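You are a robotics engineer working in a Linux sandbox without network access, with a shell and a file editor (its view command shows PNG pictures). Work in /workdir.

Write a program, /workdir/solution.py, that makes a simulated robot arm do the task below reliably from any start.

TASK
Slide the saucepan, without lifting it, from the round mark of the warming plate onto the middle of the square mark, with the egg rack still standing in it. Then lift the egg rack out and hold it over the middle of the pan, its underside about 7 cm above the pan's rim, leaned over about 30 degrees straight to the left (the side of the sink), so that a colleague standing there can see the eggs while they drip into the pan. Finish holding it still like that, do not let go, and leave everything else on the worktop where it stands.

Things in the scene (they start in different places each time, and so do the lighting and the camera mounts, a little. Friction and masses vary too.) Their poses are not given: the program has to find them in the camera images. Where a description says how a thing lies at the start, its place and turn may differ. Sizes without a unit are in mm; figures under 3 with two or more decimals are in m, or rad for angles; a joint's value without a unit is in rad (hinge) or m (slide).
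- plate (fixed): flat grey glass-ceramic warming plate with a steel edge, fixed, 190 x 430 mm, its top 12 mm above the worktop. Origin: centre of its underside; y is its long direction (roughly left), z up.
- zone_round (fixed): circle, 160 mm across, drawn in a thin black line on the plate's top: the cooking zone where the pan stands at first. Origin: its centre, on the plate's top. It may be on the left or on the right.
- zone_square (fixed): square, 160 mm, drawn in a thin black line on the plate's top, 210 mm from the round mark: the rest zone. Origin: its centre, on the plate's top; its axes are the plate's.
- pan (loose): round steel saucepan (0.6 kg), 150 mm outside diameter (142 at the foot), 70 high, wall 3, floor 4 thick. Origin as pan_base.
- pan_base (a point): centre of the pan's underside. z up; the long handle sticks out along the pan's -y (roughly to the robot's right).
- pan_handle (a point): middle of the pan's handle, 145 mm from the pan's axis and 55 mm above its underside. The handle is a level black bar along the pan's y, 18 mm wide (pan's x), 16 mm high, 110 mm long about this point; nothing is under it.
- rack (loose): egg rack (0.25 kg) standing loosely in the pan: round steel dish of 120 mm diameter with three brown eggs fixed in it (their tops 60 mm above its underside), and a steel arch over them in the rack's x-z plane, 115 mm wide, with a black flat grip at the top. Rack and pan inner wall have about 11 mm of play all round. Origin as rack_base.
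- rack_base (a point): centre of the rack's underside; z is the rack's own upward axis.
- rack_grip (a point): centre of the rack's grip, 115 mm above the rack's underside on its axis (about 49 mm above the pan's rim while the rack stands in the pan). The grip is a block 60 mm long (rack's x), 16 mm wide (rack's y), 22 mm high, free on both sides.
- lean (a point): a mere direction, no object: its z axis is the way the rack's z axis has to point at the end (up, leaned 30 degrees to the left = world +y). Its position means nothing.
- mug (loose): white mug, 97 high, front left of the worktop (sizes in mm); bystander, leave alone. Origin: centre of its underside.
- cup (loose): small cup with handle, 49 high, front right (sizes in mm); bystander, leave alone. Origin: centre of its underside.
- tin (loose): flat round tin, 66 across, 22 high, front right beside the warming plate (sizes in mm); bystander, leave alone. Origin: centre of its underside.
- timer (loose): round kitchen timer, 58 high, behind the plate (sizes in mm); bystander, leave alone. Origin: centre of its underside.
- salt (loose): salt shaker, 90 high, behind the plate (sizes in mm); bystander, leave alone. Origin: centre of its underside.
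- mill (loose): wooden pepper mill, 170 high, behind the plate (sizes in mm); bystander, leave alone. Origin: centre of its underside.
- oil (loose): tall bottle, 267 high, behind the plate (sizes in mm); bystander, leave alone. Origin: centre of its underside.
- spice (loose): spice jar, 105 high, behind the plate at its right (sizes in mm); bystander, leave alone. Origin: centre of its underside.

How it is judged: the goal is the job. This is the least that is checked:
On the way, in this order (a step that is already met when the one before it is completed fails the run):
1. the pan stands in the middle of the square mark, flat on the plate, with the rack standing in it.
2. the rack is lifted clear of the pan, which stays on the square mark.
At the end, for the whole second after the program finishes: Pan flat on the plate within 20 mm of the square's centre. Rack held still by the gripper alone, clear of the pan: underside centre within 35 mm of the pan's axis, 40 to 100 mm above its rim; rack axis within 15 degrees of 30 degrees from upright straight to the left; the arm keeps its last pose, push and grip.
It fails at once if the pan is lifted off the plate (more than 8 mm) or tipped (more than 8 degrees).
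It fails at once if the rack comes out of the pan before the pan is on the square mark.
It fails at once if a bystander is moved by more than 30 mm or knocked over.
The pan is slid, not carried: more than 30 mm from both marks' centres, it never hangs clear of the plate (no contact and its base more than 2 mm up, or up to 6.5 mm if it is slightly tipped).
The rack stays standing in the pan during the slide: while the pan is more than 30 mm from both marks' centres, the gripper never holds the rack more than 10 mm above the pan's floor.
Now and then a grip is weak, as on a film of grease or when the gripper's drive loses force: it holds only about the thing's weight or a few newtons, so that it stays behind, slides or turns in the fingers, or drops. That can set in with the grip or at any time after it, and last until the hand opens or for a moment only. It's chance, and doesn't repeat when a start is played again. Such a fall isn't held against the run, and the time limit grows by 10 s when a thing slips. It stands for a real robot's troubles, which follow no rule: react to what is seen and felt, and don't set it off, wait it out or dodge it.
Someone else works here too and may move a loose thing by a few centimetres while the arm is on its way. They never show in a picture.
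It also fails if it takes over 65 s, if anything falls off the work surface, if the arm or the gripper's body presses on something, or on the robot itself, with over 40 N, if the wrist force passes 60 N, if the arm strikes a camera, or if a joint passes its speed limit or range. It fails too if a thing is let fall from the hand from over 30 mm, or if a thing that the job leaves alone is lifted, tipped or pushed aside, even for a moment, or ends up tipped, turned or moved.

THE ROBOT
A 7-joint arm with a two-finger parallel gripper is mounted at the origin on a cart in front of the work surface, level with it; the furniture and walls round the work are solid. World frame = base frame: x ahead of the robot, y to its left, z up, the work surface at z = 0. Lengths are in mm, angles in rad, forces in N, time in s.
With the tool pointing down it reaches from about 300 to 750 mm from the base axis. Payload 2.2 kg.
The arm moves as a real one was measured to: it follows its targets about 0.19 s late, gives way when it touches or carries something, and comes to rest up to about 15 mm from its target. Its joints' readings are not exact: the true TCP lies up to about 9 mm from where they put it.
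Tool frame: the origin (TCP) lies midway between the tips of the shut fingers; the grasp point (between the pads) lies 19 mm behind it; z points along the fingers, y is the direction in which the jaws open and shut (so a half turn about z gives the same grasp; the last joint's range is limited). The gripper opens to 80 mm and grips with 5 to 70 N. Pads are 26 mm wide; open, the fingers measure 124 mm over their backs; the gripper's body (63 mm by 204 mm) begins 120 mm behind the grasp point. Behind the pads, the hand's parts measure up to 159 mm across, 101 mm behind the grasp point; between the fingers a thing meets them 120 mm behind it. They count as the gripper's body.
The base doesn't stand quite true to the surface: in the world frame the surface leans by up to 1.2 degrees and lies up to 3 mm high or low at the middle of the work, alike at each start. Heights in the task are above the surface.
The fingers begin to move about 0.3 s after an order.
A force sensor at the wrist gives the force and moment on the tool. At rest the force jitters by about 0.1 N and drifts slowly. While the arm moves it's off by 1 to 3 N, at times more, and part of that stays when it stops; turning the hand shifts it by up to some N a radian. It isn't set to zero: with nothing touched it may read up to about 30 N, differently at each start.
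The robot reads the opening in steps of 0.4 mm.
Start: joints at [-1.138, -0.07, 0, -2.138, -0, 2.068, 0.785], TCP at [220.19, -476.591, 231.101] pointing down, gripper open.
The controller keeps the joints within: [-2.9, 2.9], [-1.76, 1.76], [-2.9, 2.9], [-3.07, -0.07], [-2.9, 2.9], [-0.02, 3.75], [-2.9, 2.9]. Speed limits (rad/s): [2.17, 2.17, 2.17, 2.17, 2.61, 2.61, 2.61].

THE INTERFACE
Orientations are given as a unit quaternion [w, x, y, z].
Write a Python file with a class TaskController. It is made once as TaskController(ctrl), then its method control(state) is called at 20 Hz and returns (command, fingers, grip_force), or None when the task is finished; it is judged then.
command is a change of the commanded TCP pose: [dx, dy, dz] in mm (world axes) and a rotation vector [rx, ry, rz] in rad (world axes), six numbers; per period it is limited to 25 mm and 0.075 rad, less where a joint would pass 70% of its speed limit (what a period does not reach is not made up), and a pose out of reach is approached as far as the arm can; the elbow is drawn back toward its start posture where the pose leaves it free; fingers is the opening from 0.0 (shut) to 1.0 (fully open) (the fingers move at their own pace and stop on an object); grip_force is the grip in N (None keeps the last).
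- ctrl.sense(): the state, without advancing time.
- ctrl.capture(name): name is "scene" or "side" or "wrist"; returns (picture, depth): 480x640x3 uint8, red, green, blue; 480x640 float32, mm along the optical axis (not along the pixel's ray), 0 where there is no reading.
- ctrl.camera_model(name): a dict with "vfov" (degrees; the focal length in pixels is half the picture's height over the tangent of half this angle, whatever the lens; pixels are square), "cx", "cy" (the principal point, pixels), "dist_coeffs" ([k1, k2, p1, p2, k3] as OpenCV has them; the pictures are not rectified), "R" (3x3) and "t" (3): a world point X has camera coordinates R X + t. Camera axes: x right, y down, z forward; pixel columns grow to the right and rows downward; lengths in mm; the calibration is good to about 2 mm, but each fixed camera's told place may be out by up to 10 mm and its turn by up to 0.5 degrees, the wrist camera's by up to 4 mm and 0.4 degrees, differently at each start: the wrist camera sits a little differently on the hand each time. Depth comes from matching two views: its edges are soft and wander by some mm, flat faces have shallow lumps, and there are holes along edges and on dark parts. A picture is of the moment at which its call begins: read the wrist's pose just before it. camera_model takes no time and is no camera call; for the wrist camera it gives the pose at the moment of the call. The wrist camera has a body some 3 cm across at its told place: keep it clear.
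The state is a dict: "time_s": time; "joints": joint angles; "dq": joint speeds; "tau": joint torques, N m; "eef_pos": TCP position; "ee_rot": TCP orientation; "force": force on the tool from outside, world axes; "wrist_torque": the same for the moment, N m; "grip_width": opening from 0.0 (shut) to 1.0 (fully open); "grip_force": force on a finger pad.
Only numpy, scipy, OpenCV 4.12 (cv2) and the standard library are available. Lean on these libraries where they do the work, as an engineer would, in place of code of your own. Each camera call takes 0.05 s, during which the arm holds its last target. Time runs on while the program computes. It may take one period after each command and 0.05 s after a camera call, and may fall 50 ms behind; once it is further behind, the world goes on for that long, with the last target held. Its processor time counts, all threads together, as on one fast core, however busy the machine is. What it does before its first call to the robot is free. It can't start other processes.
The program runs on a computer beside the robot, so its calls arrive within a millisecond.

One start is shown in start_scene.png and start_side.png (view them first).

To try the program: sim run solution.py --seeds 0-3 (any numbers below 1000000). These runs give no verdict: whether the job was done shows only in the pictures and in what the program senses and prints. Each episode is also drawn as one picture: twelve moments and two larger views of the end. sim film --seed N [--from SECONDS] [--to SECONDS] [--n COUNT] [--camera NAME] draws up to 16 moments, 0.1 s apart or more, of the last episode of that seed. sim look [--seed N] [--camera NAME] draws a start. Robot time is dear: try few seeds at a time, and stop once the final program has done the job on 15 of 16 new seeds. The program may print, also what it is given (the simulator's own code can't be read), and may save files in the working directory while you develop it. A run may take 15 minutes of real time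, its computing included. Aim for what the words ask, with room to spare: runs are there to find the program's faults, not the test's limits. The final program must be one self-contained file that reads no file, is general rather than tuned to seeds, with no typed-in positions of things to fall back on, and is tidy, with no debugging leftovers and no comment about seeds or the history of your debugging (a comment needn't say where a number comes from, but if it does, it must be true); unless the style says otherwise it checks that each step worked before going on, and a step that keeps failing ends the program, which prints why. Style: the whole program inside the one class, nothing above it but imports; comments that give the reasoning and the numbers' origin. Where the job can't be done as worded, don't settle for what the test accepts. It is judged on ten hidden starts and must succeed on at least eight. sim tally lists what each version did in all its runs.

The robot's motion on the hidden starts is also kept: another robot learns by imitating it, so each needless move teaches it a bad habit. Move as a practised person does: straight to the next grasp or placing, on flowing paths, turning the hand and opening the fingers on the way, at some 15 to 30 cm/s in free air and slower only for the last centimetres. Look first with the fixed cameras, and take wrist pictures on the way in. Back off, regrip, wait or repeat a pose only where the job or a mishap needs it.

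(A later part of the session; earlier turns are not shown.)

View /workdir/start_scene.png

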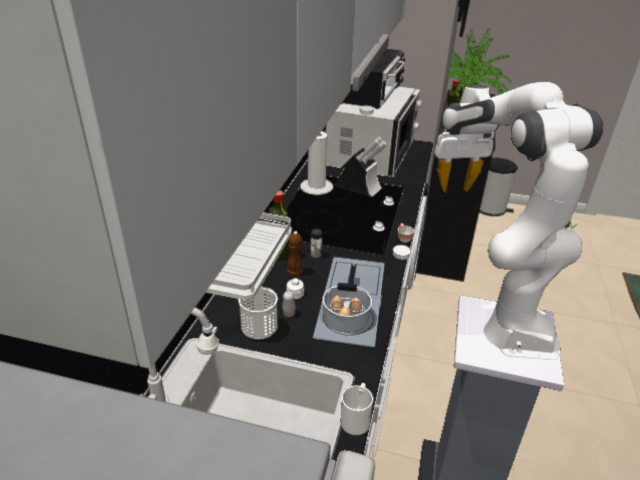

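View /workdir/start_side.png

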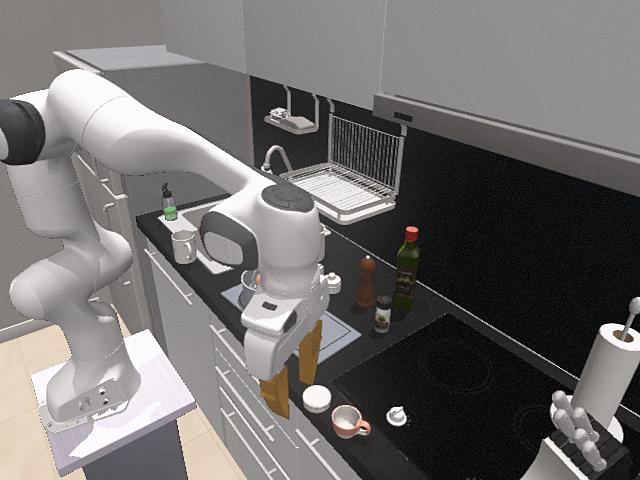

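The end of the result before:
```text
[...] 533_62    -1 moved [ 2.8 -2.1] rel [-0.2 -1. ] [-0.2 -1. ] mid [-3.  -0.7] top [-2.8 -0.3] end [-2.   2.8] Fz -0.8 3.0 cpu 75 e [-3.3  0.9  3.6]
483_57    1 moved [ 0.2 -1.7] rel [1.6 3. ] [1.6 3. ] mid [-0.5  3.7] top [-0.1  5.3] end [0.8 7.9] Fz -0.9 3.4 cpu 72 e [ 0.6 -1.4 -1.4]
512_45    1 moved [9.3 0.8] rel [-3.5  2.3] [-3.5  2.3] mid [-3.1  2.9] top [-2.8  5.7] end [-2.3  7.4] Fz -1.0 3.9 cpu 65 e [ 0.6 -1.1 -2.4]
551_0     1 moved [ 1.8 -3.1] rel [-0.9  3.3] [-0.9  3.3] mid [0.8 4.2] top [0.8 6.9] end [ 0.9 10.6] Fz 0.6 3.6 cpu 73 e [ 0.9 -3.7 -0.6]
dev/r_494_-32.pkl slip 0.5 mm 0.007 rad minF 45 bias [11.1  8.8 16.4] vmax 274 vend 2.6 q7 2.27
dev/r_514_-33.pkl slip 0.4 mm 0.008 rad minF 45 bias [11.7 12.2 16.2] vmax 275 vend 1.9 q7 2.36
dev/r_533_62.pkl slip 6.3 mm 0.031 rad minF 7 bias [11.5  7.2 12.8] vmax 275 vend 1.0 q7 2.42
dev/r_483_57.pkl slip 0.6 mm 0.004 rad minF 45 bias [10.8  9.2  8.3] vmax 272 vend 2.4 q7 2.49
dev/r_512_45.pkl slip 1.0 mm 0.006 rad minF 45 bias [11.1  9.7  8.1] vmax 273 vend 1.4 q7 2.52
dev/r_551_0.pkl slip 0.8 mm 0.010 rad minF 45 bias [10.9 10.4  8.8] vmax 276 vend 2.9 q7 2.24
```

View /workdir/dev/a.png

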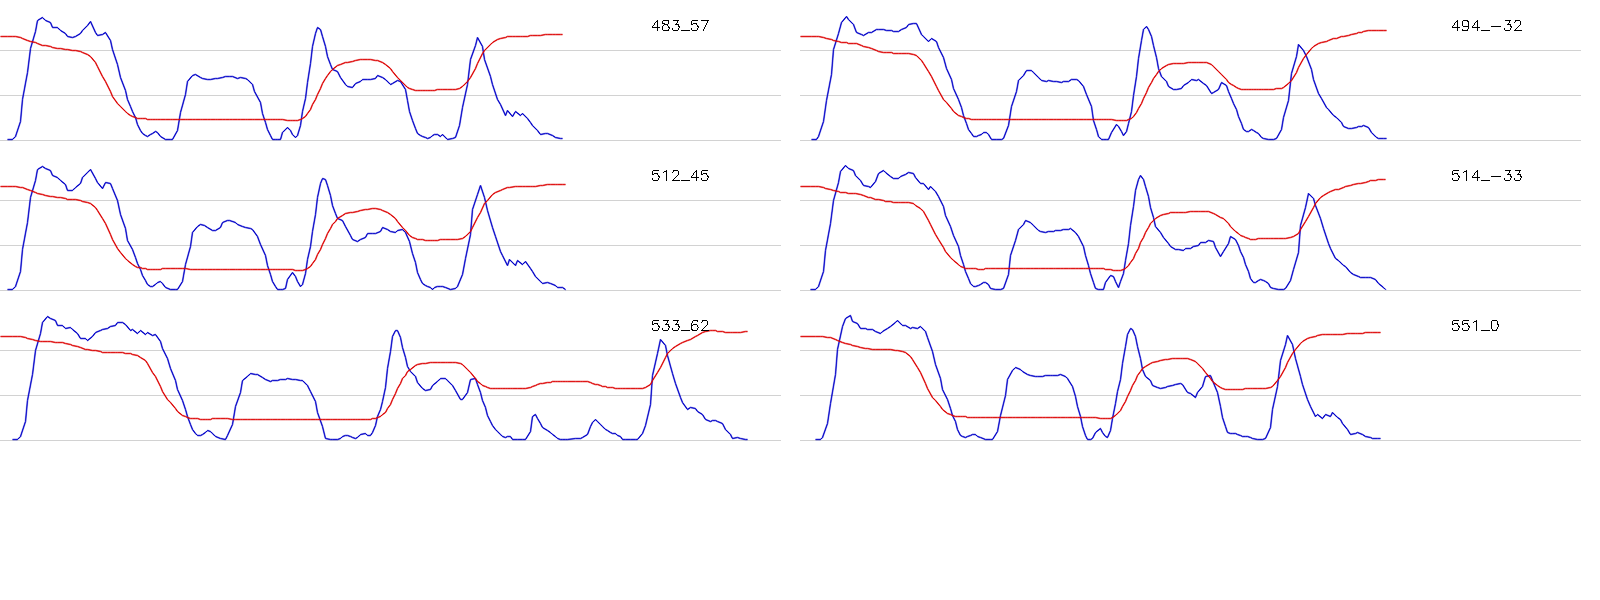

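```bash
cd /workdir && wc -l solution.py && sed -n 1,480p solution.py
```

```bash
cd /workdir && sed -n 481,1000p solution.py
```

```text
1010 solution.py
import itertools
from collections import deque
from contextlib import suppress
from types import SimpleNamespace

import cv2
import numpy as np
from scipy import ndimage
from scipy.interpolate import BSpline
from scipy.spatial import KDTree
from scipy.spatial.transform import Rotation


class TaskController:
    """Slides the pan by its handle onto the square mark, then holds the egg rack leaned over it.

    The scene camera finds plate, pan and bystanders. It is 1.7 m away and up to 2 cm out, so
    the wrist camera takes over on the way in, and it also watches each grip for slip.
    The job is a generator that yields one command per control period.

    Units are mm, rad, N and s; poses are 4x4 matrices. `plate` is the world pose of the middle
    of the plate's top. `pan`, `rack`, `square` and `obstacles` are kept in the plate's frame,
    where the cameras' placing errors cancel.
    """

    class Mishap(Exception):
        """A step did not work; the job goes on from what the cameras then show."""

    # Sizes from the task description.
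    PLATE_HALF = np.array([95.0, 215.0])
    PLATE_TOP = 12.0
    MARK_HALF = 80.0
    MARK_OFFSET = 105.0        # the marks are 210 apart, and pictures show them centred on the plate
    PAN_RIM = 70.0
    PAN_FLOOR = 4.0
    HANDLE_Z = 55.0
    HANDLE_TOP = 63.0
    HANDLE_END = 200.0
    GRIP_Z = 115.0
    GRIP_HALF = np.array([30.0, 8.0, 11.0])
    PAD_DEPTH = 19.0           # from the TCP back to the grasp point
    JAW_SPAN = 80.0
    LEAN = np.radians(30.0)
    HOLD_Z = PAN_RIM + 70.0

    # Measured in wrist depth pictures: the wall's radius, seen from in or outside, and the eggs.
    PAN_WALL = 72.0
    EGGS = np.array([[0.0, 33.0, 31.0], [28.6, -16.5, 31.0], [-28.6, -16.5, 31.0]])
    EGG_HALF = np.array([22.0, 22.0, 29.0])
    FIELD_CORNER = np.array([-80.0, -80.0, -20.0])
    FIELD_CELL = 2.0

    # A light grip lets the handle pivot in the pads before the pan could hang from it.
    HANDLE_FORCE = 25.0
    RACK_FORCE = 45.0
    # Openings that mean a hold: the pads give by about 3 mm on the 18 mm handle and the 16 mm grip.
    # A toppled rack may be caught across the grip's 27 mm diagonal.
    HANDLE_WIDTHS = (12.0, 22.0)
    GRIP_WIDTHS = (10.0, 20.0)
    TOPPLED_WIDTHS = (10.0, 30.0)
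    # Pan and rack weigh 8.3 N: 2.7 N up at the handle or 8 N down would start to tip them.
    # The middle of that range leaves the most room for the force sensor's error.
    PRESS = 2.5
    APPROACH_OPENING = 42.0    # 12 mm of room on each side of a bar, yet slim beside a jar
    CENTRED = 12.0             # of the 20 mm allowed; the pan is measured to about 4
    CLEARANCE = 30.0           # from bystanders: 10 for their unseen edges, 10 for tracking, 10 spare
    FREE_SPEED = 250.0
    SLIDE_SPEED = 130.0
    LIFT_SPEED = 190.0
    # Most turn per command about x, y and z. The controller allows 0.075, but a tilt swings the
    # whole wrist, and the joints' speed limits would cut it short.
    TURN_STEPS = np.array([0.042, 0.042, 0.066])
    PERIOD = 0.05
    ATTEMPTS = 7
    TIME_TO_START = 55.0       # no new attempt later than this, with 65 s in all

    def __init__(self, ctrl):
        self.ctrl = ctrl
        self.state = None
        self.rays = {}
        self.marks = {side: self._plate_drawing(side) for side in (-1, 1)}
        self.field = self._rack_field()
        self.opening, self.force = self.JAW_SPAN, self.HANDLE_FORCE
        self.rack = None
        self.steps = self._job()

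    def control(self, state):
        self.state = state
        return next(self.steps, None)

    # ------------------------------------------------------------------ the job

    def _job(self):
        self._halt()                     # sets ref, the pose the hand is meant to have
        self.target = self.ref.copy()    # what the arm has been told: ref plus bias
        self.bias, self.error = np.zeros(6), np.zeros(6)
        surveyed, reason = False, ""
        for _ in range(self.ATTEMPTS):
            if self.state["time_s"] > self.TIME_TO_START:
                break
            try:
                if not surveyed:
                    self._survey()
                    surveyed = True
                if self.rack is not None:      # only after a mishap with the rack
                    yield from self._seek_rack()
                    if self._toppled():
                        yield from self._take_rack()
                        yield from self._put_back()
                        yield from self._seek_rack()
                    if self._toppled():
                        raise self.Mishap("the rack did not stand up again")
                if self._off_centre() > self.CENTRED:
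                    yield from self._take_handle()
                    yield from self._slide_pan()
                yield from self._take_rack()
                yield from self._present_rack()
                print("Done: the pan is on the square mark and the rack is held leaned over it.")
                return
            except self.Mishap as mishap:
                reason = str(mishap)
                print(f"{self.state['time_s']:.1f} s: {reason}")
                yield self._command(self.ref)
        print(f"Giving up: {reason}")

    def _off_centre(self):
        return np.linalg.norm(self.pan[:2, 3] - self.square)

    def _toppled(self):
        return self.rack[2, 2] < np.cos(np.radians(20))

    def _survey(self):
        """First look: pan, plate and bystanders from the scene camera."""
        view = self._look("scene")
        # The worktop is by far the largest thing near z = 0 within the arm's reach.
        reach = np.linalg.norm(view.points[:, :2], axis=1)
        near = view.points[(reach > 300) & (reach < 750) & (view.points[:, 0] > 300)]
        flat = near[np.abs(near[:, 2]) < 40]
        level = self._pose([*flat[:, :2].mean(axis=0), np.median(flat[:, 2])])
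        for band in (15, 10, 6):
            level = self._levelled(level, self._into(level, flat), band)
        level = level @ self._pose([0, 0, self.PLATE_TOP])
        pan = self._find_pan(self._into(level, near), None, view)
        if pan is None:
            raise self.Mishap("the scene camera does not show the pan")

        # The pan stands on the round mark, which leaves the plate's turn and end to be tried.
        fits = []
        for side, turn in itertools.product((-1, 1), np.radians([-14, -7, 0, 7, 14])):
            guess = level @ self._pose(pan[:3, 3] * [1, 1, 0], [0, 0, turn])
            guess = guess @ self._pose([0, side * self.MARK_OFFSET, 0])
            fits.append((*self._match_plate(view, guess, side, 48, 4.0), side))
        plate, score, self.side = max(fits, key=lambda fit: fit[1])
        if score < 25:
            raise self.Mishap("the scene camera does not show the plate")
        self.square = np.array([0.0, self.side * self.MARK_OFFSET])
        self.pan = np.linalg.inv(plate) @ level @ pan
        plate = self._level_plate(view, plate)
        self.scene_plate, _ = self._match_plate(view, plate, self.side, 10, 2.0)
        # The plate's height is known better from the task than from this camera.
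        self.plate = self.scene_plate.copy()
        self.plate[2, 3] = self.PLATE_TOP
        self.plate_search = 32
        self._read_scene(view, with_pan=True)

    def _take_handle(self):
        """Go to the pan's handle and close on it."""
        self.plan, self.rack = self._plan_slide(), None
        looks, sighted = itertools.count(1), False

        def grasp():
            return self.plate @ self.pan @ self._handle_grasp(self.plan)

        def watch():
            nonlocal sighted
            above = self.ref[2, 3] - grasp()[2, 3]
            # Now and then, while still high up, see whether someone has moved a thing.
            if next(looks) % 5 == 0 and above > 100:
                self._read_scene(self._look("scene"), with_pan=not sighted)
            else:
                view = self._look("wrist")
                self._read_plate(view)
                sighted = self._read_pan(view)
            if above > 40:
                self.plan = self._plan_slide(self.plan)
            # Wide open, the fingers hide less of the plate; they need some 0.7 s to narrow.
            if np.linalg.norm(self._gap(self.ref, grasp())[:3]) < 260:
                self.opening = self.APPROACH_OPENING
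            return sighted

        # From afar come in high enough to clear the rack; for a regrip a short hop will do.
        nearby = np.linalg.norm(self._gap(self.ref, grasp())[:3]) < 110
        yield from self._reach(grasp, watch, 60.0 if nearby else 145.0, "handle")
        yield from self._close(self.HANDLE_WIDTHS, self.HANDLE_FORCE, "handle")

    def _slide_pan(self):
        """Slide the pan to the square, watching that the handle stays put in the fingers.

        The pads line the handle up better than the camera can measure it from so near, so
        pictures only tell how far along it the fingers are.
        """
        along, unseen = self.plan.along, 0

        def pan_in(hand):
            hand = np.linalg.inv(self.plate) @ hand
            pads = hand @ [0, 0, -self.PAD_DEPTH, 1]
            turn = np.arctan2(hand[0, 0], -hand[1, 0])
            return self._pose([*pads[:2], self.pan[2, 3]], [0, 0, turn]) @ self._pose([0, along, 0])

        def measure():
            nonlocal along, unseen
            view = self._look("wrist")
            self._read_plate(view)
            x, y, z = self._into(self.plate @ pan_in(view.hand), view.points).T
            bar = y[(np.abs(x) < 12) & (np.abs(z - self.HANDLE_TOP) < 6) & (y < -along - 15) & (y > -300)]
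            unseen = unseen + 1 if len(bar) < 12 else 0
            if not unseen:
                along += self._end_error(bar)
            self.pan = pan_in(view.hand)
            return view.hand

        start = measure()
        grasped_at, stations = along, self._slide_stations(self.plan)

        def route():
            held = np.linalg.inv(self.plate @ pan_in(start)) @ start
            return [self.plate @ pan @ held for pan in stations[1:]]

        def watch():
            measure()
            if unseen > 1 or not self._gripping(self.HANDLE_WIDTHS):
                raise self.Mishap("the grip on the handle is lost")
            if abs(along - grasped_at) > 10:
                raise self.Mishap("the handle slips in the fingers")
            return True

        try:
            yield from self._follow(route, self.SLIDE_SPEED, watch, sliding=True, within=5.0)
        except self.Mishap:
            yield from self._release()
            raise
        yield from self._release()
        self.pan = pan_in(self._hand())
        if self._off_centre() > self.CENTRED:
            raise self.Mishap("the pan did not reach the middle of the square")

    def _take_rack(self):
        """Go to the rack's grip and close on it, checking on the way that the pan stands right."""
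        if self.rack is None:
            # Until it is seen, expect it in the middle of the pan with its arch across the handle.
            self.rack = self.pan @ self._pose([0, 0, self.PAN_FLOOR])
        toppled, seen_off = self._toppled(), 0
        style = self._plan_righting() if toppled else (1.0, 0.0, self.PAD_DEPTH + 2)

        def grasp():
            return self.plate @ self._rack_grasp(*style)

        def watch():
            nonlocal seen_off
            view = self._look("wrist")
            self._read_plate(view)
            # The pan's centre is sure only once the camera looks down into it.
            if self._read_pan(view) and view.hand[2, 3] > self.PLATE_TOP + self.PAN_RIM + 20:
                seen_off = seen_off + 1 if self._off_centre() > self.CENTRED + 2 else 0
            if seen_off > 2 and not toppled:
                raise self.Mishap("the pan is not in the middle of the square")
            sighted = self._read_rack(view)
            if self._toppled() != toppled:
                raise self.Mishap("the rack does not lie as expected")
            return sighted

        self.opening = self.APPROACH_OPENING + (6 if toppled else 0)
        yield from self._reach(grasp, watch, 65.0, "rack")
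        yield from self._close(self.TOPPLED_WIDTHS if toppled else self.GRIP_WIDTHS, self.RACK_FORCE, "rack")
        self.held = np.linalg.inv(self._hand()) @ self.plate @ self.rack    # the rack in the hand's frame

    def _rack_grasp(self, righted, along, depth):
        """The hand in the plate's frame, its tips `depth` past a point `along` the rack's grip.

        It lies along the rack's axis if `righted` is 0 and points straight down if it is 1.
        """
        point = self.rack @ self._pose([along, 0, self.GRIP_Z])
        point = self._moved(point, np.r_[0, 0, 0, righted * self._righting(self.rack)])
        # Of the two equal grasps take the one with the camera away from the robot.
        return point @ self._pose([0, 0, -depth], [np.pi, 0, 0] if point[0, 0] > 0 else [0, np.pi, 0])

    def _present_rack(self):
        """Lift the rack out and lean it, its underside staying on the pan's axis."""
        self._track_rack(self._look("wrist"))
        grip = self._pose([0, 0, self.GRIP_Z])
        grasped, start, start_hand = self.held @ grip, self._hand() @ self.held, self._hand()
        # The arch is turned to point ahead: the lean is then about the grip's long side, where
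        # the flat pads bear the rack's weight without friction, and the arch hides no egg.
        heading = np.arctan2(start[1, 0], start[0, 0])
        ahead = np.pi * np.round(heading / np.pi)
        unseen = seen_off = 0

        def over_pan(height, turned, leaned):
            spin = Rotation.from_euler("zx", [heading + turned * (ahead - heading), -leaned * self.LEAN])
            base = (self.plate @ self.pan @ [0, 0, height, 1])[:3]
            return self._pose(base, spin.as_rotvec()) @ np.linalg.inv(self.held)

        def route():
            return [self._moved(start_hand, [0, 0, 20, 0, 0, 0]), over_pan(self.PAN_RIM + 10, 0.5, 0.0),
                    over_pan(self.HOLD_Z - 20, 0.8, 0.5), over_pan(self.HOLD_Z, 1.0, 1.0)]

        def watch():
            nonlocal unseen, seen_off
            view = self._look("wrist")
            self._read_plate(view)
            unseen = 0 if self._track_rack(view) else unseen + 1
            if unseen > 1 or not self._gripping(self.GRIP_WIDTHS):
                raise self.Mishap("the grip on the rack is lost")
            slip = self._gap(grasped, self.held @ grip)
            if np.linalg.norm(slip[:3]) > 5 or np.linalg.norm(slip[3:]) > 0.12:
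                raise self.Mishap("the rack slips in the fingers")
            if self.rack[2, 3] > self.HOLD_Z - 20 and self._read_pan(view):
                seen_off = seen_off + 1 if self._off_centre() > self.CENTRED + 5 else 0
            if seen_off > 1:
                raise self.Mishap("the pan has left the middle of the square")
            return True

        try:
            yield from self._follow(route, self.LIFT_SPEED, watch, within=8.0)
            # Finish once the arm is at rest and the rack has just been seen in place.
            for _ in range(8):
                before = self._hand()
                for _ in range(2):
                    yield self._command(self.ref, trim=0)
                watch()
                if np.linalg.norm(self._gap(before, self._hand())[:3]) < 0.6 and not unseen:
                    break
            if self.state["grip_force"] < 0.7 * self.force:
                raise self.Mishap("the grip on the rack has weakened")
        except self.Mishap:
            yield from self._put_back()
            raise

    def _track_rack(self, view):
        """Measure the rack where the hand should be holding it; tells whether it is there."""
        rack = self._fit_rack(self._rack_points(view), np.linalg.inv(self.plate) @ view.hand @ self.held, 0.7)
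        if rack is not None:
            self.rack, self.held = rack, np.linalg.inv(view.hand) @ self.plate @ rack
        return rack is not None

    # ------------------------------------------------------------------ after a mishap with the rack

    def _put_back(self):
        """Stand the rack in the pan, if it is still in the hand, and only then let go of it."""
        def in_hand():
            if self.state["grip_width"] * self.JAW_SPAN < self.GRIP_HALF[1]:
                return False
            view = self._look("wrist")
            self._read_plate(view)
            if not self._track_rack(view) and self._read_rack(view):
                self.held = np.linalg.inv(view.hand) @ self.plate @ self.rack
            return np.linalg.norm((self.held @ [0, 0, self.GRIP_Z, 1])[:3] + [0, 0, self.PAD_DEPTH]) < 45

        def watch():
            if not in_hand():
                self._halt()
                raise self.Mishap("the rack has left the fingers")
            return True

        def route():
            return [self.plate @ self._moved(rack, [*(self.pan[:2, 3] - rack[:2, 3]), z - rack[2, 3], *(share * turn)])
                    @ np.linalg.inv(self.held) for z, share in stations]

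        if self.rack[2, 3] < 30:
            # It has hardly left the floor: see first whether it comes along as the arm runs out.
            for _ in range(6):
                yield self._command(self.ref)
        for _ in range(3):
            if not in_hand():
                break
            rack = np.linalg.inv(self.plate) @ self.ref @ self.held
            turn = self._righting(rack)
            if self.rack[2, 3] < self.PAN_FLOOR + 10 and not self._toppled():
                break
            # On the pan's axis the dish can turn freely, if high enough for its edge to clear the floor.
            lowest = self.PAN_FLOOR + 68 * np.sin(min(np.linalg.norm(turn), np.pi / 2))
            upright = np.clip(rack[2, 3], lowest, self.PAN_RIM + 15)
            stations = [(max(upright, rack[2, 3] + share * (upright - rack[2, 3])), share) for share in (0.25, 0.55, 0.85)]
            stations += [(0.6 * upright, 1.0), (self.PAN_FLOOR + 1, 1.0)]
            with suppress(self.Mishap):
                yield from self._follow(route, self.LIFT_SPEED, watch, within=6.0, guard=9.0)
        yield from self._release()

    def _seek_rack(self):
        """See how rack and pan now stand, from higher up if they do not show from here."""
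        # Seen from these two places over the pan, no part of it is behind the fingers in both.
        for place in (None, (-45, 40), (-45, -40)):
            if place:
                base = (self.plate @ [*(self.pan[:2, 3] + place), 175, 1])[:3]
                route = [self.ref @ self._pose([0, 0, -40 * (self.ref[2, 3] < base[2] - 20)]),
                         self._pose(base, [np.pi, 0, 0])]
                yield from self._follow(lambda: route, self.FREE_SPEED, within=15.0)
            view = self._look("wrist")
            self._read_plate(view)
            self._read_pan(view)
            if self._read_rack(view, tries=3):
                return
        raise self.Mishap("the rack is not to be seen in the pan")

    def _plan_righting(self):
        """A grasp on a toppled rack. The hand takes about half the tilt before, half after righting it."""
        for righted in (0.5, 0.65, 0.35):
            # Keep the lower finger off the pan's handle, which the grip may be lying over.
            along = max((0.0, 16.0, -16.0), key=lambda along: min(
                30, abs(self._into(self.pan, (self.rack @ [along, 0, self.GRIP_Z, 1])[:3])[0])))
            hand = self._rack_grasp(righted, along, 11.0)
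            after = self._pose([*self.pan[:2, 3], self.PAN_FLOOR], self._righting(self.rack))
            after[:3, :3] = after[:3, :3] @ self.rack[:3, :3]
            if min(self._hand_room(self._into(pose, self.obstacles))
                   for pose in (hand, after @ np.linalg.inv(self.rack) @ hand)) > 15:
                return righted, along, 11.0
        raise self.Mishap("the toppled rack cannot be reached without touching something else")

    # ------------------------------------------------------------------ keeping clear of bystanders

    def _handle_grasp(self, plan):
        """The hand in the pan's frame: jaws across the handle, camera toward its free end."""
        point = self._pose([0, -plan.along, self.HANDLE_Z], [0, -plan.roll, 0])
        down = Rotation.from_euler("xz", [np.pi, -np.pi / 2]).as_rotvec()
        return point @ self._pose([0, 0, -self.PAD_DEPTH], down)

    def _slide_stations(self, plan):
        """The pan's poses from here to the square, turning early or all along the way."""
        way = self.square - self.pan[:2, 3]
        shares = [(0, 0), (0.1, 1), (0.5, 1), (1, 1)] if plan.early else [(s, s) for s in (0, 0.3, 0.7, 1)]
        return [self._moved(self.pan, [*(gone * way), 0, 0, 0, turned * plan.turn]) for gone, turned in shares]

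    def _plan_slide(self, current=None):
        """The plainest grasp and slide that keep hand and handle clear of the bystanders.

        With the jaws across the handle the 204 mm body points at the bottle behind the plate.
        If need be the pan is turned on the way, held elsewhere, or the hand leans to the robot.
        """
        if current is not None and self._clearance(current) > min(self.CLEARANCE, current.room) - 6:
            return current
        # Leave more of the handle on the side that the fingers would slip to.
        usual = 145.0 + 10.0 * self.side
        options = [SimpleNamespace(along=along, turn=np.radians(turn), early=early, roll=np.radians(roll),
                                   cost=abs(along - usual) / 4 + abs(turn) + 3 * early + 2.5 * roll)
                   for along in (usual, 115.0, 170.0) for roll in (0, 7, 14)
                   for turn, early in ((0, False), (-10, False), (10, False), (-10, True), (-20, False),
                                       (-20, True), (-30, True))]
        for option in sorted(options, key=lambda option: option.cost):
            option.room = self._clearance(option)
            if option.room >= self.CLEARANCE:
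                return option
        return max(options, key=lambda option: option.room - 0.15 * option.cost)

    def _clearance(self, plan):
        """Least distance from the bystanders to the hand and the handle over a slide."""
        stations = self._slide_stations(plan)
        curve = self._spline_basis(4, 8) @ [self._gap(stations[0], pan) for pan in stations]
        by_pan = np.vstack([self._into(self._moved(stations[0], step), self.obstacles) for step in curve])
        handle = self._box(by_pan - [0, -145, self.HANDLE_Z], [9, 55, 8]).min(initial=np.inf)
        return min(handle, self._hand_room(self._into(self._handle_grasp(plan), by_pan)))

    def _hand_room(self, points):
        """Least distance from points in the tool's frame to the hand."""
        # Body and finger roots as in the task, the camera at its told place. The fingers are
        # wedges: in the wrist camera, 22 mm thick at 40 mm from their tips and 38 mm at 85 mm.
        jaw = self.APPROACH_OPENING / 2
        parts = [([0, 0, -190], [32, 102, 51]), ([0, 0, -100], [16, jaw + 40, 40]),
                 ([0, 0, -45], [13, jaw + 28, 15]), ([0, 0, -15], [13, jaw + 16, 15]),
                 ([60, 16, -186], [25, 20, 20])]
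        return min(self._box(points - centre, half).min(initial=np.inf) for centre, half in parts)

    # ------------------------------------------------------------------ motion

    def _reach(self, grasp, watch, height, name):
        """One arc from wherever the hand is to `height` before a grasp, and straight in from there."""
        def route():
            goal = grasp()
            if lined_up:
                return [self._moved(start, 0.5 * self._gap(start, goal)), goal]
            top, inward = goal @ self._pose([0, 0, -height]), goal @ self._pose([0, 0, -30])
```

```text
            way = self._gap(start, top)
            if not low:
                return [self._moved(start, way * [0.5, 0.5, 0.9, 0.6, 0.6, 0.6]), top, inward, goal]
            return [start @ self._pose([0, 0, -min(45, way[2])]),
                    self._moved(start, way * [0.15, 0.15, 1, 0.45, 0.45, 0.45]), top, inward, goal]

        try:
            sighted, start = watch(), self.ref
            along, aside, deeper = self._into(grasp(), start[:3, 3])
            # With the bar already between or right before the open fingers there is no need to rise.
            lined_up = (sighted and abs(along) < 60 and abs(aside) < 7 and -70 < deeper < 15
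                        and np.linalg.norm(self._gap(start, grasp())[3:]) < 0.2)
            low = not lined_up and start[2, 3] < grasp()[2, 3] + height - 25
            # The fingertips pass the top of a bar some 30 mm before the grasp; 8 N would tip the pan.
            # While the hand rises there is nothing new to see, and it turns faster without pictures.
            yield from self._follow(route, self.FREE_SPEED, watch, blind=0.4 * low, gate=38.0, guard=7.0)
        except self.Mishap as mishap:
            raise self.Mishap(f"on the way to the {name}, {mishap}") from None

    def _follow(self, route, speed, watch=None, blind=0.0, gate=0.0, within=None, guard=15.0, sliding=False):
        """Move along a spline whose control poses, route(), may change as pictures come in.

        After the first share `blind` of the way, watch() takes a picture before every second
        command and tells whether the goal is in sight. The last `gate` mm are entered only then,
        with hand and fingers set for it, and the move stops if the goal shifts after that.
        With `within`, the move ends when the hand is that close, not when its target is.
        It stops if the force changes by more than `guard`, and faster than the sensor drifts.
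        """
        start, resting_force = self.ref, self.state["force"].copy()

        def controls():
            return np.array([np.zeros(6)] + [self._gap(start, pose) for pose in route()])

        def lengths(gaps):
            """In mm; a turn counts as the distance covered at full speed in the time it takes."""
            return np.maximum(np.linalg.norm(gaps[:, :3], axis=1),
                              np.linalg.norm(gaps[:, 3:] / self.TURN_STEPS, axis=1) * speed * step)

        points = controls()
        basis, grid = self._spline_basis(len(points), 100), np.linspace(0, 1, 100)
        done, pace, waited, in_sight, entered_for = 0.0, 0.0, 0.0, False, None
        for tick in itertools.count():
            # A picture holds the target for a period, so two commands then share three periods.
            looking = watch is not None and done >= blind
            step = self.PERIOD * (1.5 if looking else 1.0)
            if looking and tick % 2:
                in_sight = watch()
            resting_force += 0.7 * step * (self.state["force"] - resting_force)
            if np.linalg.norm(self.state["force"] - resting_force) > guard:
                self._halt()
                raise self.Mishap("the hand met an unexpected force")

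            # New goals are blended in, at no more than 90 mm/s.
            wanted = controls()
            pending = lengths(wanted - points)
            points += (wanted - points) * min(0.45, 90 * step / max(pending.max(), 1e-6))
            curve = basis @ points
            arc = np.r_[0, np.cumsum(lengths(np.diff(curve, axis=0)) + 1e-9)]
            gone = np.interp(done, grid, arc)
            left = arc[-1] - gone

            # Speed up at 0.6 m/s2; brake at 0.25 m/s2, so that the last centimetres are slow.
            pace = min(speed, pace + 600 * step, np.sqrt(500 * left))
            if gate and left > gate - 8:
                fingers_set = abs(self.state["grip_width"] * self.JAW_SPAN - self.opening) < 12
                on_course = pending[-1] < 7 and lengths(self.error[None])[0] < 14
                if not (in_sight and fingers_set and on_course):
                    pace = min(pace, 3.5 * max(left - gate, 0))
                entered_for = wanted[-1, :3]
            elif entered_for is not None and np.linalg.norm(wanted[-1, :3] - entered_for) > 10:
                self._halt()
                raise self.Mishap("it has shifted")
            done = np.interp(gone + pace * step, arc, grid)
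            ref = self._moved(start, [np.interp(done, grid, column) for column in curve.T])
            yield self._command(ref, step, sliding)

            waited += step if pace < 8 else 0
            if done >= 1 and pending.max() < 4:
                error = self._gap(self._hand(), ref)[:2 if sliding else 3]
                if within is None or np.linalg.norm(error) < within or waited > 0.8:
                    return
            if waited > 2.0:
                raise self.Mishap("the hand cannot be lined up with its goal")

    def _command(self, ref, trim=PERIOD, sliding=False):
        """The command that leads the hand to `ref`, trimming the bias for `trim` seconds.

        Joint friction leaves the arm some mm off, which an integrator takes out. It compares the
        hand with the refs of 0.15 to 0.35 s ago, which is how the arm was measured to follow.
        """
        now, hand = self.ctrl.sense()["time_s"], self._hand()
        earlier = [next((pose for time, pose in reversed(self.history) if time <= now - age + 1e-3),
                        self.history[0][1]) for age in (0.15, 0.2, 0.25, 0.3, 0.35)]
        error = np.mean([self._gap(hand, pose) for pose in earlier], axis=0)
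        # Along a fast move the error is mostly one of timing, which needs no trimming.
        velocity = self._gap(earlier[-1], earlier[0])[:3] / 0.2
        error[:3] -= velocity * (error[:3] @ velocity) / (velocity @ velocity + 80 ** 2)
        bounds = np.repeat([1.0, 0.004], 3)
        rate = 3.0 * np.clip(error, -8 * bounds, 8 * bounds)
        if sliding:
            # The plate sets the height: keep a light press, unless the hand strays by over 4 mm.
            press = self.state["force"][2] - self.unloaded[2]
            rate[2] = 2.5 * (press - self.PRESS) + 4.0 * (error[2] - np.clip(error[2], -4, 4))
        self.bias = np.clip(self.bias + rate * trim, -50 * bounds, 50 * bounds)
        self.ref, self.error = ref, error
        self.history.append((now, ref))
        change = self._gap(self.target, self._moved(ref, self.bias))
        change /= max(1.0, np.linalg.norm(change[:3]) / 25, np.linalg.norm(change[3:]) / 0.075)
        self.target = self._moved(self.target, change)
        return change, self.opening / self.JAW_SPAN, self.force

    def _halt(self):
        """Stop where the hand is now, not where its target has run ahead to."""
        self.ref = self._hand()
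        self.history = deque([(-np.inf, self.ref)], maxlen=12)

    def _close(self, widths, force, name):
        """Close the fingers, while the arm settles, and check that they hold a bar."""
        self.opening, self.force = 0.0, force
        firm = 0
        for tick in range(24):
            # They meet the bar some 0.5 s after the order; up to then the hand hangs free.
            yield self._command(self.ref, self.PERIOD if tick < 8 else 0)
            if tick == 7:
                self.unloaded = self.state["force"].copy()
            firm = firm + 1 if self._gripping(widths) else 0
            if tick > 7 and firm > 1:
                return
        yield from self._release()
        raise self.Mishap(f"the fingers did not get hold of the {name}")

    def _gripping(self, widths):
        width = self.state["grip_width"] * self.JAW_SPAN
        return widths[0] < width < widths[1] and self.state["grip_force"] > 0.4 * self.force

    def _release(self):
        """Open the fingers and wait until they have begun to part."""
        self.opening = self.APPROACH_OPENING
        parted = max(self.state["grip_width"] * self.JAW_SPAN + 5, self.GRIP_WIDTHS[1])
        for _ in range(20):
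            yield self._command(self.ref, trim=0)
            if self.state["grip_width"] * self.JAW_SPAN > parted:
                return

    # ------------------------------------------------------------------ seeing

    def _look(self, name):
        """Take a picture; returns it with its camera and its depth as world points."""
        state = self.ctrl.sense()
        hand, model = self._hand(state), self.ctrl.camera_model(name)
        picture, depth = self.ctrl.capture(name)
        focal = depth.shape[0] / 2 / np.tan(np.radians(model["vfov"]) / 2)
        matrix = np.array([[focal, 0, model["cx"]], [0, focal, model["cy"]], [0, 0, 1]])
        # Either way the points lie 2 to 4 mm apart on the pan.
        stride, soft = (3, 10) if name == "wrist" else (1, 40)
        if name not in self.rays:
            rows, cols = np.mgrid[:depth.shape[0]:stride, :depth.shape[1]:stride]
            pixels = np.stack([cols, rows], axis=-1).reshape(-1, 1, 2).astype(np.float32)
            flat = cv2.undistortPoints(pixels, matrix, np.asarray(model["dist_coeffs"]))[:, 0]
            self.rays[name] = np.c_[flat, np.ones(len(flat))]
        # Points on depth edges hang in the air between near and far.
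        kernel = np.ones((3, 3), np.uint8)
        spread = cv2.dilate(depth, kernel) - cv2.erode(np.where(depth > 0, depth, np.float32(1e6)), kernel)
        distance = depth[::stride, ::stride].ravel()
        good = (distance > 0) & (distance < 2200) & (spread[::stride, ::stride].ravel() < soft)
        points = (self.rays[name][good] * distance[good, None] - model["t"]) @ model["R"]
        # Leave out the robot's own fingers and hand; the scene camera needs room for its error.
        x, y, z = np.abs(self._into(hand, points) - [0, 0, -150]).T
        jaw = state["grip_width"] * self.JAW_SPAN / 2
        if name == "wrist":
            own = (z < 154) & (x < 17) & (y > jaw - 2.5) & (y < jaw + 48)
        else:
            own = (z < 180) & (x < 45) & (y < jaw + 65) | (z < 40) & (x < 110) & (y < 130)
        grey = cv2.cvtColor(picture, cv2.COLOR_RGB2GRAY).astype(np.float32)
        return SimpleNamespace(name=name, hand=hand, model=model, matrix=matrix, depth=depth,
                               grey=grey, points=points[~own])

    @staticmethod
    def _project(view, points):
        """Pixel columns, rows and depths of world points."""
        seen = points @ view.model["R"].T + view.model["t"]
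        depth = np.maximum(seen[..., 2], 1.0)
        flat = np.clip(seen[..., :2] / depth[..., None], -2, 2)
        flat *= 1 + view.model["dist_coeffs"][0] * (flat ** 2).sum(axis=-1, keepdims=True)
        pixels = (flat * view.matrix[0, 0] + view.matrix[:2, 2]).astype(np.float32)
        return pixels[..., 0], pixels[..., 1], depth

    def _read_scene(self, view, with_pan):
        """Update the bystanders from a scene picture, and if asked the pan."""
        points = self._into(self.scene_plate, view.points)
        points = points[(np.abs(points[:, 0]) < 260) & (np.abs(points[:, 1]) < 450)
                        & (points[:, 2] > 18) & (points[:, 2] < 270)]
        pan = self._find_pan(points, self.pan, view)
        if pan is None:
            return
        if with_pan:
            self.pan = pan
        local = self._into(pan, points)
        own = np.hypot(local[:, 0], local[:, 1]) < self.PAN_WALL + 22
        # Seen end-on, the pan's far edges smear some cm away from the camera.
        own |= (np.abs(local[:, 0]) < 24) & (local[:, 1] < 0) & (local[:, 1] > -250) & (local[:, 2] < 85)
        own |= (np.hypot(local[:, 0], local[:, 1] + 30) < self.PAN_WALL + 22) & (local[:, 2] < 85)
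        # Keep the 12 mm cells that hold several points, each as the mean of its points.
        points = points[~own]
        cells = np.ravel_multi_index(((points + [260, 450, 0]) // 12).astype(int).T, (44, 76, 23))
        _, index, count = np.unique(cells, return_inverse=True, return_counts=True)
        solid = (np.column_stack([np.bincount(index, column) for column in points.T]) / count[:, None])[count > 3]
        solid = solid[np.abs(solid[:, 0]) < 200]
        # Only near sides are seen; the things are some 50 mm deep.
        away = solid - self._into(self.scene_plate, -view.model["R"].T @ view.model["t"])
        away[:, 2] = 0
        self.obstacles = np.vstack([solid, solid + 35 * away / np.linalg.norm(away, axis=1, keepdims=True)])

    def _read_plate(self, view):
        """Update the plate from a wrist picture, if enough of it shows."""
        plate = self._level_plate(view, self.plate)
        plate, score = self._match_plate(view, plate, self.side, self.plate_search, 2.0)
        if score > 12:
            self.plate = plate
        if score > 35:
            self.plate_search = 12

    def _read_pan(self, view):
        """Update the pan from a wrist picture; tells whether it was seen."""
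        pan = self._find_pan(self._into(self.plate, view.points), self.pan, view)
        if pan is not None:
            self.pan = pan
        return pan is not None

    def _levelled(self, frame, points, band):
        """`frame` moved into the plane of those of its `points` that lie within `band` of z = 0."""
        points = points[np.abs(points[:, 2]) < band]
        if len(points) < 150:
            return frame
        # The two extra rows hold the tilt where a narrow patch cannot tell it.
        hold = 25 * np.sqrt(len(points))
        rows = np.vstack([np.c_[points[:, :2], np.ones(len(points))], [[hold, 0, 0], [0, hold, 0]]])
        slope_x, slope_y, height = np.linalg.lstsq(rows, np.r_[points[:, 2], 0, 0], rcond=None)[0]
        return frame @ self._pose([0, 0, height], [slope_y, -slope_x, 0])

    def _level_plate(self, view, plate):
        points = self._into(plate, view.points)
        points = points[(np.abs(points[:, :2]) < self.PLATE_HALF - 12).all(axis=1) & (np.abs(points[:, 2]) < 20)
                        & (np.linalg.norm(points[:, :2] - self.pan[:2, 3], axis=1) > self.PAN_WALL + 10)]
        if len(points) < 150:
            return plate
        # If the worktop got into the sample, the plate is the upper layer.
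        rise = np.array([0, 0, np.percentile(points[:, 2], 65)])
        return self._levelled(plate @ self._pose(rise), points - rise, 5)

    def _plate_drawing(self, side):
        """Points, outward normals and kind (line or edge) along the plate's outline and marks."""
        rows = []
        for half, centre, line in ((self.PLATE_HALF, 0.0, 0), ([self.MARK_HALF] * 2, side * self.MARK_OFFSET, 1)):
            for axis, sign in itertools.product((0, 1), (-1, 1)):
                length = half[1 - axis] - 8
                for along in np.linspace(-length, length, int(length / 6)):
                    normal = np.eye(2)[axis] * sign
                    rows.append([*(normal * half[axis] + np.eye(2)[1 - axis] * along + [0, centre]), *normal, line])
        for angle in np.linspace(0, 2 * np.pi, 36, endpoint=False):
            normal = np.array([np.cos(angle), np.sin(angle)])
< truncated lines 262-273 >
...og(cv2.remap(view.grey, cols, rows, cv2.INTER_LINEAR) + 12)
        measured = cv2.remap(view.depth, cols, rows, cv2.INTER_NEAREST, borderValue=1.0)
        hidden = (measured > 0) & (np.abs(measured - depth - 8) > 30)
        edge = -5 * ndimage.gaussian_filter1d(shade, 2.0, order=1)
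        stroke = ndimage.grey_closing(shade, size=(1, 11)) - shade
        stroke = 4 * ndimage.gaussian_filter1d(stroke, 1.5)
        match = np.where(line[:, None], stroke, edge - np.roll(stroke, 3, axis=1))
        match = np.where(ndimage.maximum_filter1d(hidden, 7), 0, np.clip(match, 0, None))

        # A small move of the plate shifts each point along its normal, linearly.
        lever = points[:, 0] * normals[:, 1] - points[:, 1] * normals[:, 0]
        shifts = np.c_[normals, lever]
        vote = ndimage.maximum_filter1d(np.minimum(match, 0.6), int(pitch) + 1)
        used = np.flatnonzero(vote.max(axis=1) > 0.2)
        span = np.arange(-search, search + 0.1, max(pitch, search / 8))
        turns = [-0.04, 0, 0.04] if view.name == "scene" and search > 20 else [0]
        trials = np.array(list(itertools.product(span, span, turns)))
        if span[1] - span[0] > pitch:
            vote = ndimage.maximum_filter1d(vote, int(span[1] - span[0]))
        index = np.clip(np.rint(trials @ shifts[used].T - offsets[0]).astype(int), 0, len(offsets) - 1)
        move = trials[np.argmax(vote[used, index].sum(axis=1) - 0.05 * np.linalg.norm(trials[:, :2], axis=1))]

        # Then least squares on the nearest peaks (2 mm each), held to the old pose where they
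        # say nothing: by 5 mm, and by 0.3 degrees once the scene camera has given the turn.
        hold = np.diag([2 / 5, 2 / 5, 2 / (0.1 if view.name == "scene" else 0.005)])
        for window in (7, 4):
            nearby = match * (np.abs(offsets - (shifts @ move)[:, None]) <= window)
            found, strength = offsets[nearby.argmax(axis=1)], np.minimum(nearby.max(axis=1) / 0.6, 1)
            weight = strength * (strength > 0.35) / (1 + ((found - shifts @ move) / window) ** 2)
            move = np.linalg.lstsq(np.vstack([shifts * weight[:, None], hold]),
                                   np.r_[found * weight, 0, 0, 0], rcond=None)[0]
        return plate @ self._pose([*move[:2], 0], [0, 0, move[2]]), weight.sum()

    def _find_pan(self, points, last, view):
        """The pan's pose among `points` given in a frame on the plate's top, or None."""
        close = view.name == "wrist"
        points = points[(points[:, 2] > 25) & (points[:, 2] < 80)]
        if last is not None:
            local = self._into(last, points)
            points = points[(np.abs(local[:, 0]) < 150) & (np.abs(local[:, 1] + 60) < 210)]
        if len(points) < 60:
            return None
        pan = self._fit_pan(points, last, view) if last is not None and close else None
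        if pan is None:
            pan = self._fit_pan(points, self._search_pan(points, last), view)
        return pan

    def _search_pan(self, points, last):
        """Rough pose: a ring with a bar, both with free space beside them, in a top view."""
        cell, half = 5.0, 46
        corner = points[:, :2].min(axis=0) - cell * (half + 45)
        index = ((points[:, :2] - corner) / cell).astype(int)
        filled = np.zeros(index.max(axis=0) + half + 46, np.float32)
        filled[tuple(index.T)] = 1
        x, y = cell * np.mgrid[-half:half + 1, -half:half + 1]
        radius = np.hypot(x, y)
        ring = (np.abs(radius - self.PAN_WALL) < 6) - 0.5 * (np.abs(radius - self.PAN_WALL - 22) < 8)
        where = corner + cell * (np.moveaxis(np.indices(np.subtract(filled.shape, 2 * half)), 0, -1) + half + 0.5)
        # Nobody moves the pan by more than some cm; its handle is roughly to the right.
        far = 0 if last is None else np.linalg.norm(where - last[:2, 3], axis=-1)
        middle, span = (0.0, 0.7) if last is None else (np.arctan2(last[1, 0], last[0, 0]), 0.4)
        best = -np.inf, None
        for turn in middle + np.arange(-span, span + 0.01, 0.1):
            out, aside = x * np.sin(turn) - y * np.cos(turn), np.abs(x * np.cos(turn) + y * np.sin(turn))
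            bar = (out > 78) & (out < self.HANDLE_END) & (aside < 10)
            beside = (out > 100) & (out < self.HANDLE_END + 25) & (aside < 28) & ~bar
            shape = np.where(bar, 1.0, ring - 0.5 * beside).astype(np.float32)
            score = cv2.matchTemplate(filled, shape, cv2.TM_CCORR) - 0.1 * far - 1e3 * (far > 70)
            score -= 8 * abs(turn - middle)
            peak = np.unravel_index(score.argmax(), score.shape)
            if score[peak] > best[0]:
                best = score[peak], self._pose([*where[peak], 0], [0, 0, turn])
        return best[1]

    def _fit_pan(self, points, pan, view):
        """Refine a pose on the wall, the handle's middle line and its free end; None if it is not there."""
        close = view.name == "wrist"
        pan = self._moved(pan, [0, 0, -pan[2, 3], 0, 0, 0])
        for slack in (9, 5, 3):
            x, y, z = self._into(pan, points).T
            radius = np.hypot(x, y)
            wall = (np.abs(radius - self.PAN_WALL) < slack + 2) & ((np.abs(x) > 16) | (y > 0)) & (z < self.PAN_RIM + 6)
            bar = (y < -95) & (y > -self.HANDLE_END - 30) & (np.abs(x) < 9 + slack)
            # From the scene camera the rack may hide the handle; the turn then stays rough.
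            if close and bar.sum() < 20:
                return None
            top = np.percentile(z[bar], 60) if close else self.HANDLE_TOP
            bar &= z > top - (3 if close else 20)
            # Each group of points counts as a whole, however many there are.
            outward = np.c_[x, y][wall] / radius[wall, None]
            wall_weight, bar_weight = np.sqrt(150 / np.maximum([wall.sum(), bar.sum()], 150))
            rows = [wall_weight * np.c_[outward, np.zeros(len(outward))],
                    bar_weight * np.c_[np.ones(bar.sum()), np.zeros(bar.sum()), -y[bar]], np.diag([0.3, 0.3, 100])]
            misses = [wall_weight * (radius[wall] - self.PAN_WALL), bar_weight * x[bar], np.zeros(3)]
            end_seen = False
            if close:
                past_end = self.plate @ pan @ [0, np.percentile(y[bar], 1) - 8, top, 1]
                col, row, depth = self._project(view, past_end[:3])
                end_seen = 0 <= col < 639 and 0 <= row < 479 and not 0 < view.depth[int(row), int(col)] < depth
            if end_seen:
                rows.append([[0, 5, 0]])
                misses.append([5 * self._end_error(y[bar])])
            move = np.linalg.lstsq(np.vstack(rows), np.concatenate(misses), rcond=None)[0]
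            pan = pan @ self._pose([*move[:2], 0], [0, 0, move[2]])
        if not close:
            return pan if wall.sum() > 150 else None
        # A true fit has a long, flat bar of the right width, centred and with nothing left beside it.
        beside = (y < -95) & (y > -self.HANDLE_END) & (np.abs(x) < 22) & (np.abs(z - top) < 3)
        if (np.ptp(y[bar]) < 35 or abs(top - self.HANDLE_TOP) > 12 or bar.sum() < 0.85 * beside.sum()
                or np.ptp(x[bar]) < 10 or np.linalg.norm(move[:2]) > 2.5 or not (end_seen or wall.sum() > 150)):
            return None
        return self._moved(pan, [0, 0, top - self.HANDLE_TOP, 0, 0, 0])

    def _end_error(self, ys):
        """How far the handle's points, by their y in the pan's frame, stop short of its end."""
        ys = np.sort(ys)
        gaps = np.flatnonzero(np.diff(ys) > 15)
        if len(gaps):
            ys = ys[gaps[-1] + 1:]       # what lies beyond a gap is some other thing
        # From close by it measures some 3.5 mm long, as checked against the rim seen from above.
        return np.percentile(ys, 1) + self.HANDLE_END + 3.5

    def _rack_field(self):
        """Signed distance to the rack, its gradient and the nearest part (grip, eggs, dish) on a grid."""
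        nodes = np.moveaxis(np.indices((81, 81, 86)), 0, -1) * self.FIELD_CELL + self.FIELD_CORNER
        grip = self._box(nodes - [0, 0, self.GRIP_Z], self.GRIP_HALF - 2) - 2
        scaled = (nodes[..., None, :] - self.EGGS) / self.EGG_HALF
        size = np.linalg.norm(scaled, axis=-1)
        eggs = (size * (size - 1) / (np.linalg.norm(scaled / self.EGG_HALF, axis=-1) + 1e-9)).min(axis=-1)
        # The dish's floor is 3 mm thick; it is given a body below so that its top has a sign.
        beyond = np.stack([np.hypot(nodes[..., 0], nodes[..., 1]) - 57, nodes[..., 2] - 3], axis=-1)
        dish = np.linalg.norm(np.maximum(beyond, 0), axis=-1) + np.minimum(beyond.max(axis=-1), 0)
        parts = np.array([grip, eggs, dish])
        distance = parts.min(axis=0)
        return distance, np.stack(np.gradient(distance, self.FIELD_CELL), axis=-1), parts.argmin(axis=0)

    def _rack_distance(self, points):
        """Look points in the rack's frame up in the field: distance, normal and part."""
        index = np.rint((points - self.FIELD_CORNER) / self.FIELD_CELL).astype(int)
        index = np.clip(index, 0, np.subtract(self.field[0].shape, 1))
        distance, normal, part = (layer[tuple(index.T)] for layer in self.field)
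        return distance + (normal * (points - self.FIELD_CORNER - self.FIELD_CELL * index)).sum(axis=1), normal, part

    def _rack_points(self, view):
        """The points of a wrist picture, in the plate's frame, that could belong to the rack."""
        points = self._into(self.plate, view.points)
        x, y, z = self._into(self.pan, points).T
        radius = np.hypot(x, y)
        pan = (radius > self.PAN_WALL - 6) & (radius < self.PAN_WALL + 6) | (np.abs(x) < 14) & (y < -self.PAN_WALL)
        return points[(radius < 220) & (points[:, 2] > 5.5) & ~(pan & (z < self.PAN_RIM + 5))]

    def _fit_rack(self, points, rack, share):
        """Refine the rack's pose in six degrees of freedom; None unless `share` of its points fit."""
        local = self._into(rack, points)
        points = points[(np.hypot(local[:, 0], local[:, 1]) < 75) & (np.abs(local[:, 2] - 63) < 85)]
        points = points[::len(points) // 1500 + 1]
        centre = np.array([0, 0, 70.0])
        # Point-to-surface steps with a shrinking tolerance; each of the three parts counts alike.
        for slack in (16, 16, 12, 12, 8, 8, 5, 5, 4):
            local = self._into(rack, points)
            distance, normal, part = self._rack_distance(local)
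            weight = np.clip(1 - (distance / slack) ** 2, 0, None)
            counts = np.bincount(part, weight > 0, 3)
            if counts[:2].min() < 12:
                return None
            weight *= np.sqrt(100 / np.maximum(counts, 100))[part]
            rows = np.c_[normal, np.cross(local - centre, normal) / 50] * weight[:, None]
            step = np.linalg.solve(rows.T @ rows + 0.3 * np.eye(6), rows.T @ (distance * weight))
            rack = rack @ self._pose(centre + step[:3], step[3:] / 50) @ self._pose(-centre)
        # The eggs alone would fit three ways, so all that lies at the grip's height must fit too.
        high = (local[:, 2] > self.GRIP_Z - 5) & (np.hypot(local[:, 0], local[:, 1]) < self.GRIP_HALF[0])
        if np.sum(np.abs(distance[high]) < 2.5) < max(12, 0.7 * high.sum()):
            return None
        # From below, the dish's floor shows 3 mm under its modelled top.
        return rack if np.mean(np.abs(distance + (part == 2)) < 3.5) > share else None

    def _read_rack(self, view, tries=1):
        """Update the rack from a wrist picture, however it lies in the pan; tells whether it was seen."""
        points = self._rack_points(view)
        for guess in itertools.chain([self.rack], self._rack_guesses(points, tries)):
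            # The wires are not modelled: right poses were seen to fit 82% and more, wrong ones under 79%.
            rack = self._fit_rack(points, guess, 0.79)
            if rack is not None:
                self.rack = rack
                return True
        return False

    def _rack_guesses(self, points, tries):
        """Rough poses: dish and eggs are the bulk of the points, the grip a dense clump apart from it."""
        bulk = points[np.linalg.norm(points[:, :2] - self.pan[:2, 3], axis=1) < self.PAN_WALL]
        if len(bulk) < 200:
            return
        # On its side it shows its upper half only, but its axis is then a dish's radius above the floor.
        middle = np.minimum(np.median(bulk, axis=0), [np.inf, np.inf, self.PAN_FLOOR + 60])
        distance = np.linalg.norm(points - middle, axis=1)
        outer = points[(distance > 65) & (distance < 125) & (points[:, 2] > self.PAN_RIM - 10)]
        for _ in range(tries):
            if len(outer) < 25:
                return
            probes = outer[::len(outer) // 60 + 1]
            densest = probes[KDTree(outer).query_ball_point(probes, 14, return_length=True).argmax()]
            near = np.linalg.norm(outer - densest, axis=1) < 36
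            clump, outer = outer[near], outer[~near]
            if len(clump) < 25:
                continue
            centre = clump.mean(axis=0) - [0, 0, 8]      # the camera sees its upper side
            ahead = np.linalg.svd(clump - clump.mean(axis=0), full_matrices=False)[2][0]
            ahead *= np.copysign(1, ahead @ self.rack[:3, 0])
            # It stands upright or points away from its bulk, and its eggs may face either way.
            ups = [centre - middle] + [[0, 0, 1]] * int(centre[2] > self.GRIP_Z - 10)
            for sign, up in itertools.product((1, -1), ups[::-1]):
                axes = [up / np.linalg.norm(up), sign * ahead]
                spin = Rotation.align_vectors(axes, [[0, 0, 1], [1, 0, 0]])[0]
                yield self._pose(centre, spin.as_rotvec()) @ self._pose([0, 0, -self.GRIP_Z])

    # ------------------------------------------------------------------ geometry

    def _hand(self, state=None):
        state = state or self.state
        return self._pose(state["eef_pos"], Rotation.from_quat(np.roll(state["ee_rot"], -1)).as_rotvec())

    @staticmethod
    def _pose(position, rotvec=(0, 0, 0)):
        pose = np.eye(4)
        pose[:3, :3], pose[:3, 3] = cv2.Rodrigues(np.array(rotvec, float))[0], position
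        return pose

    @staticmethod
    def _into(pose, points):
        return (points - pose[:3, 3]) @ pose[:3, :3]

    @staticmethod
    def _gap(start, end):
        """Shift and rotation vector, in the outer frame's axes, from one pose to another."""
        return np.r_[end[:3, 3] - start[:3, 3], Rotation.from_matrix(end[:3, :3] @ start[:3, :3].T).as_rotvec()]

    @classmethod
    def _moved(cls, pose, gap):
        result = cls._pose(pose[:3, 3] + gap[:3], gap[3:])
        result[:3, :3] = result[:3, :3] @ pose[:3, :3]
        return result

    @staticmethod
    def _righting(pose):
        """The rotation vector that stands a pose upright by the shortest way."""
        return Rotation.align_vectors([[0, 0, 1]], [pose[:3, 2]])[0].as_rotvec()

    @staticmethod
```

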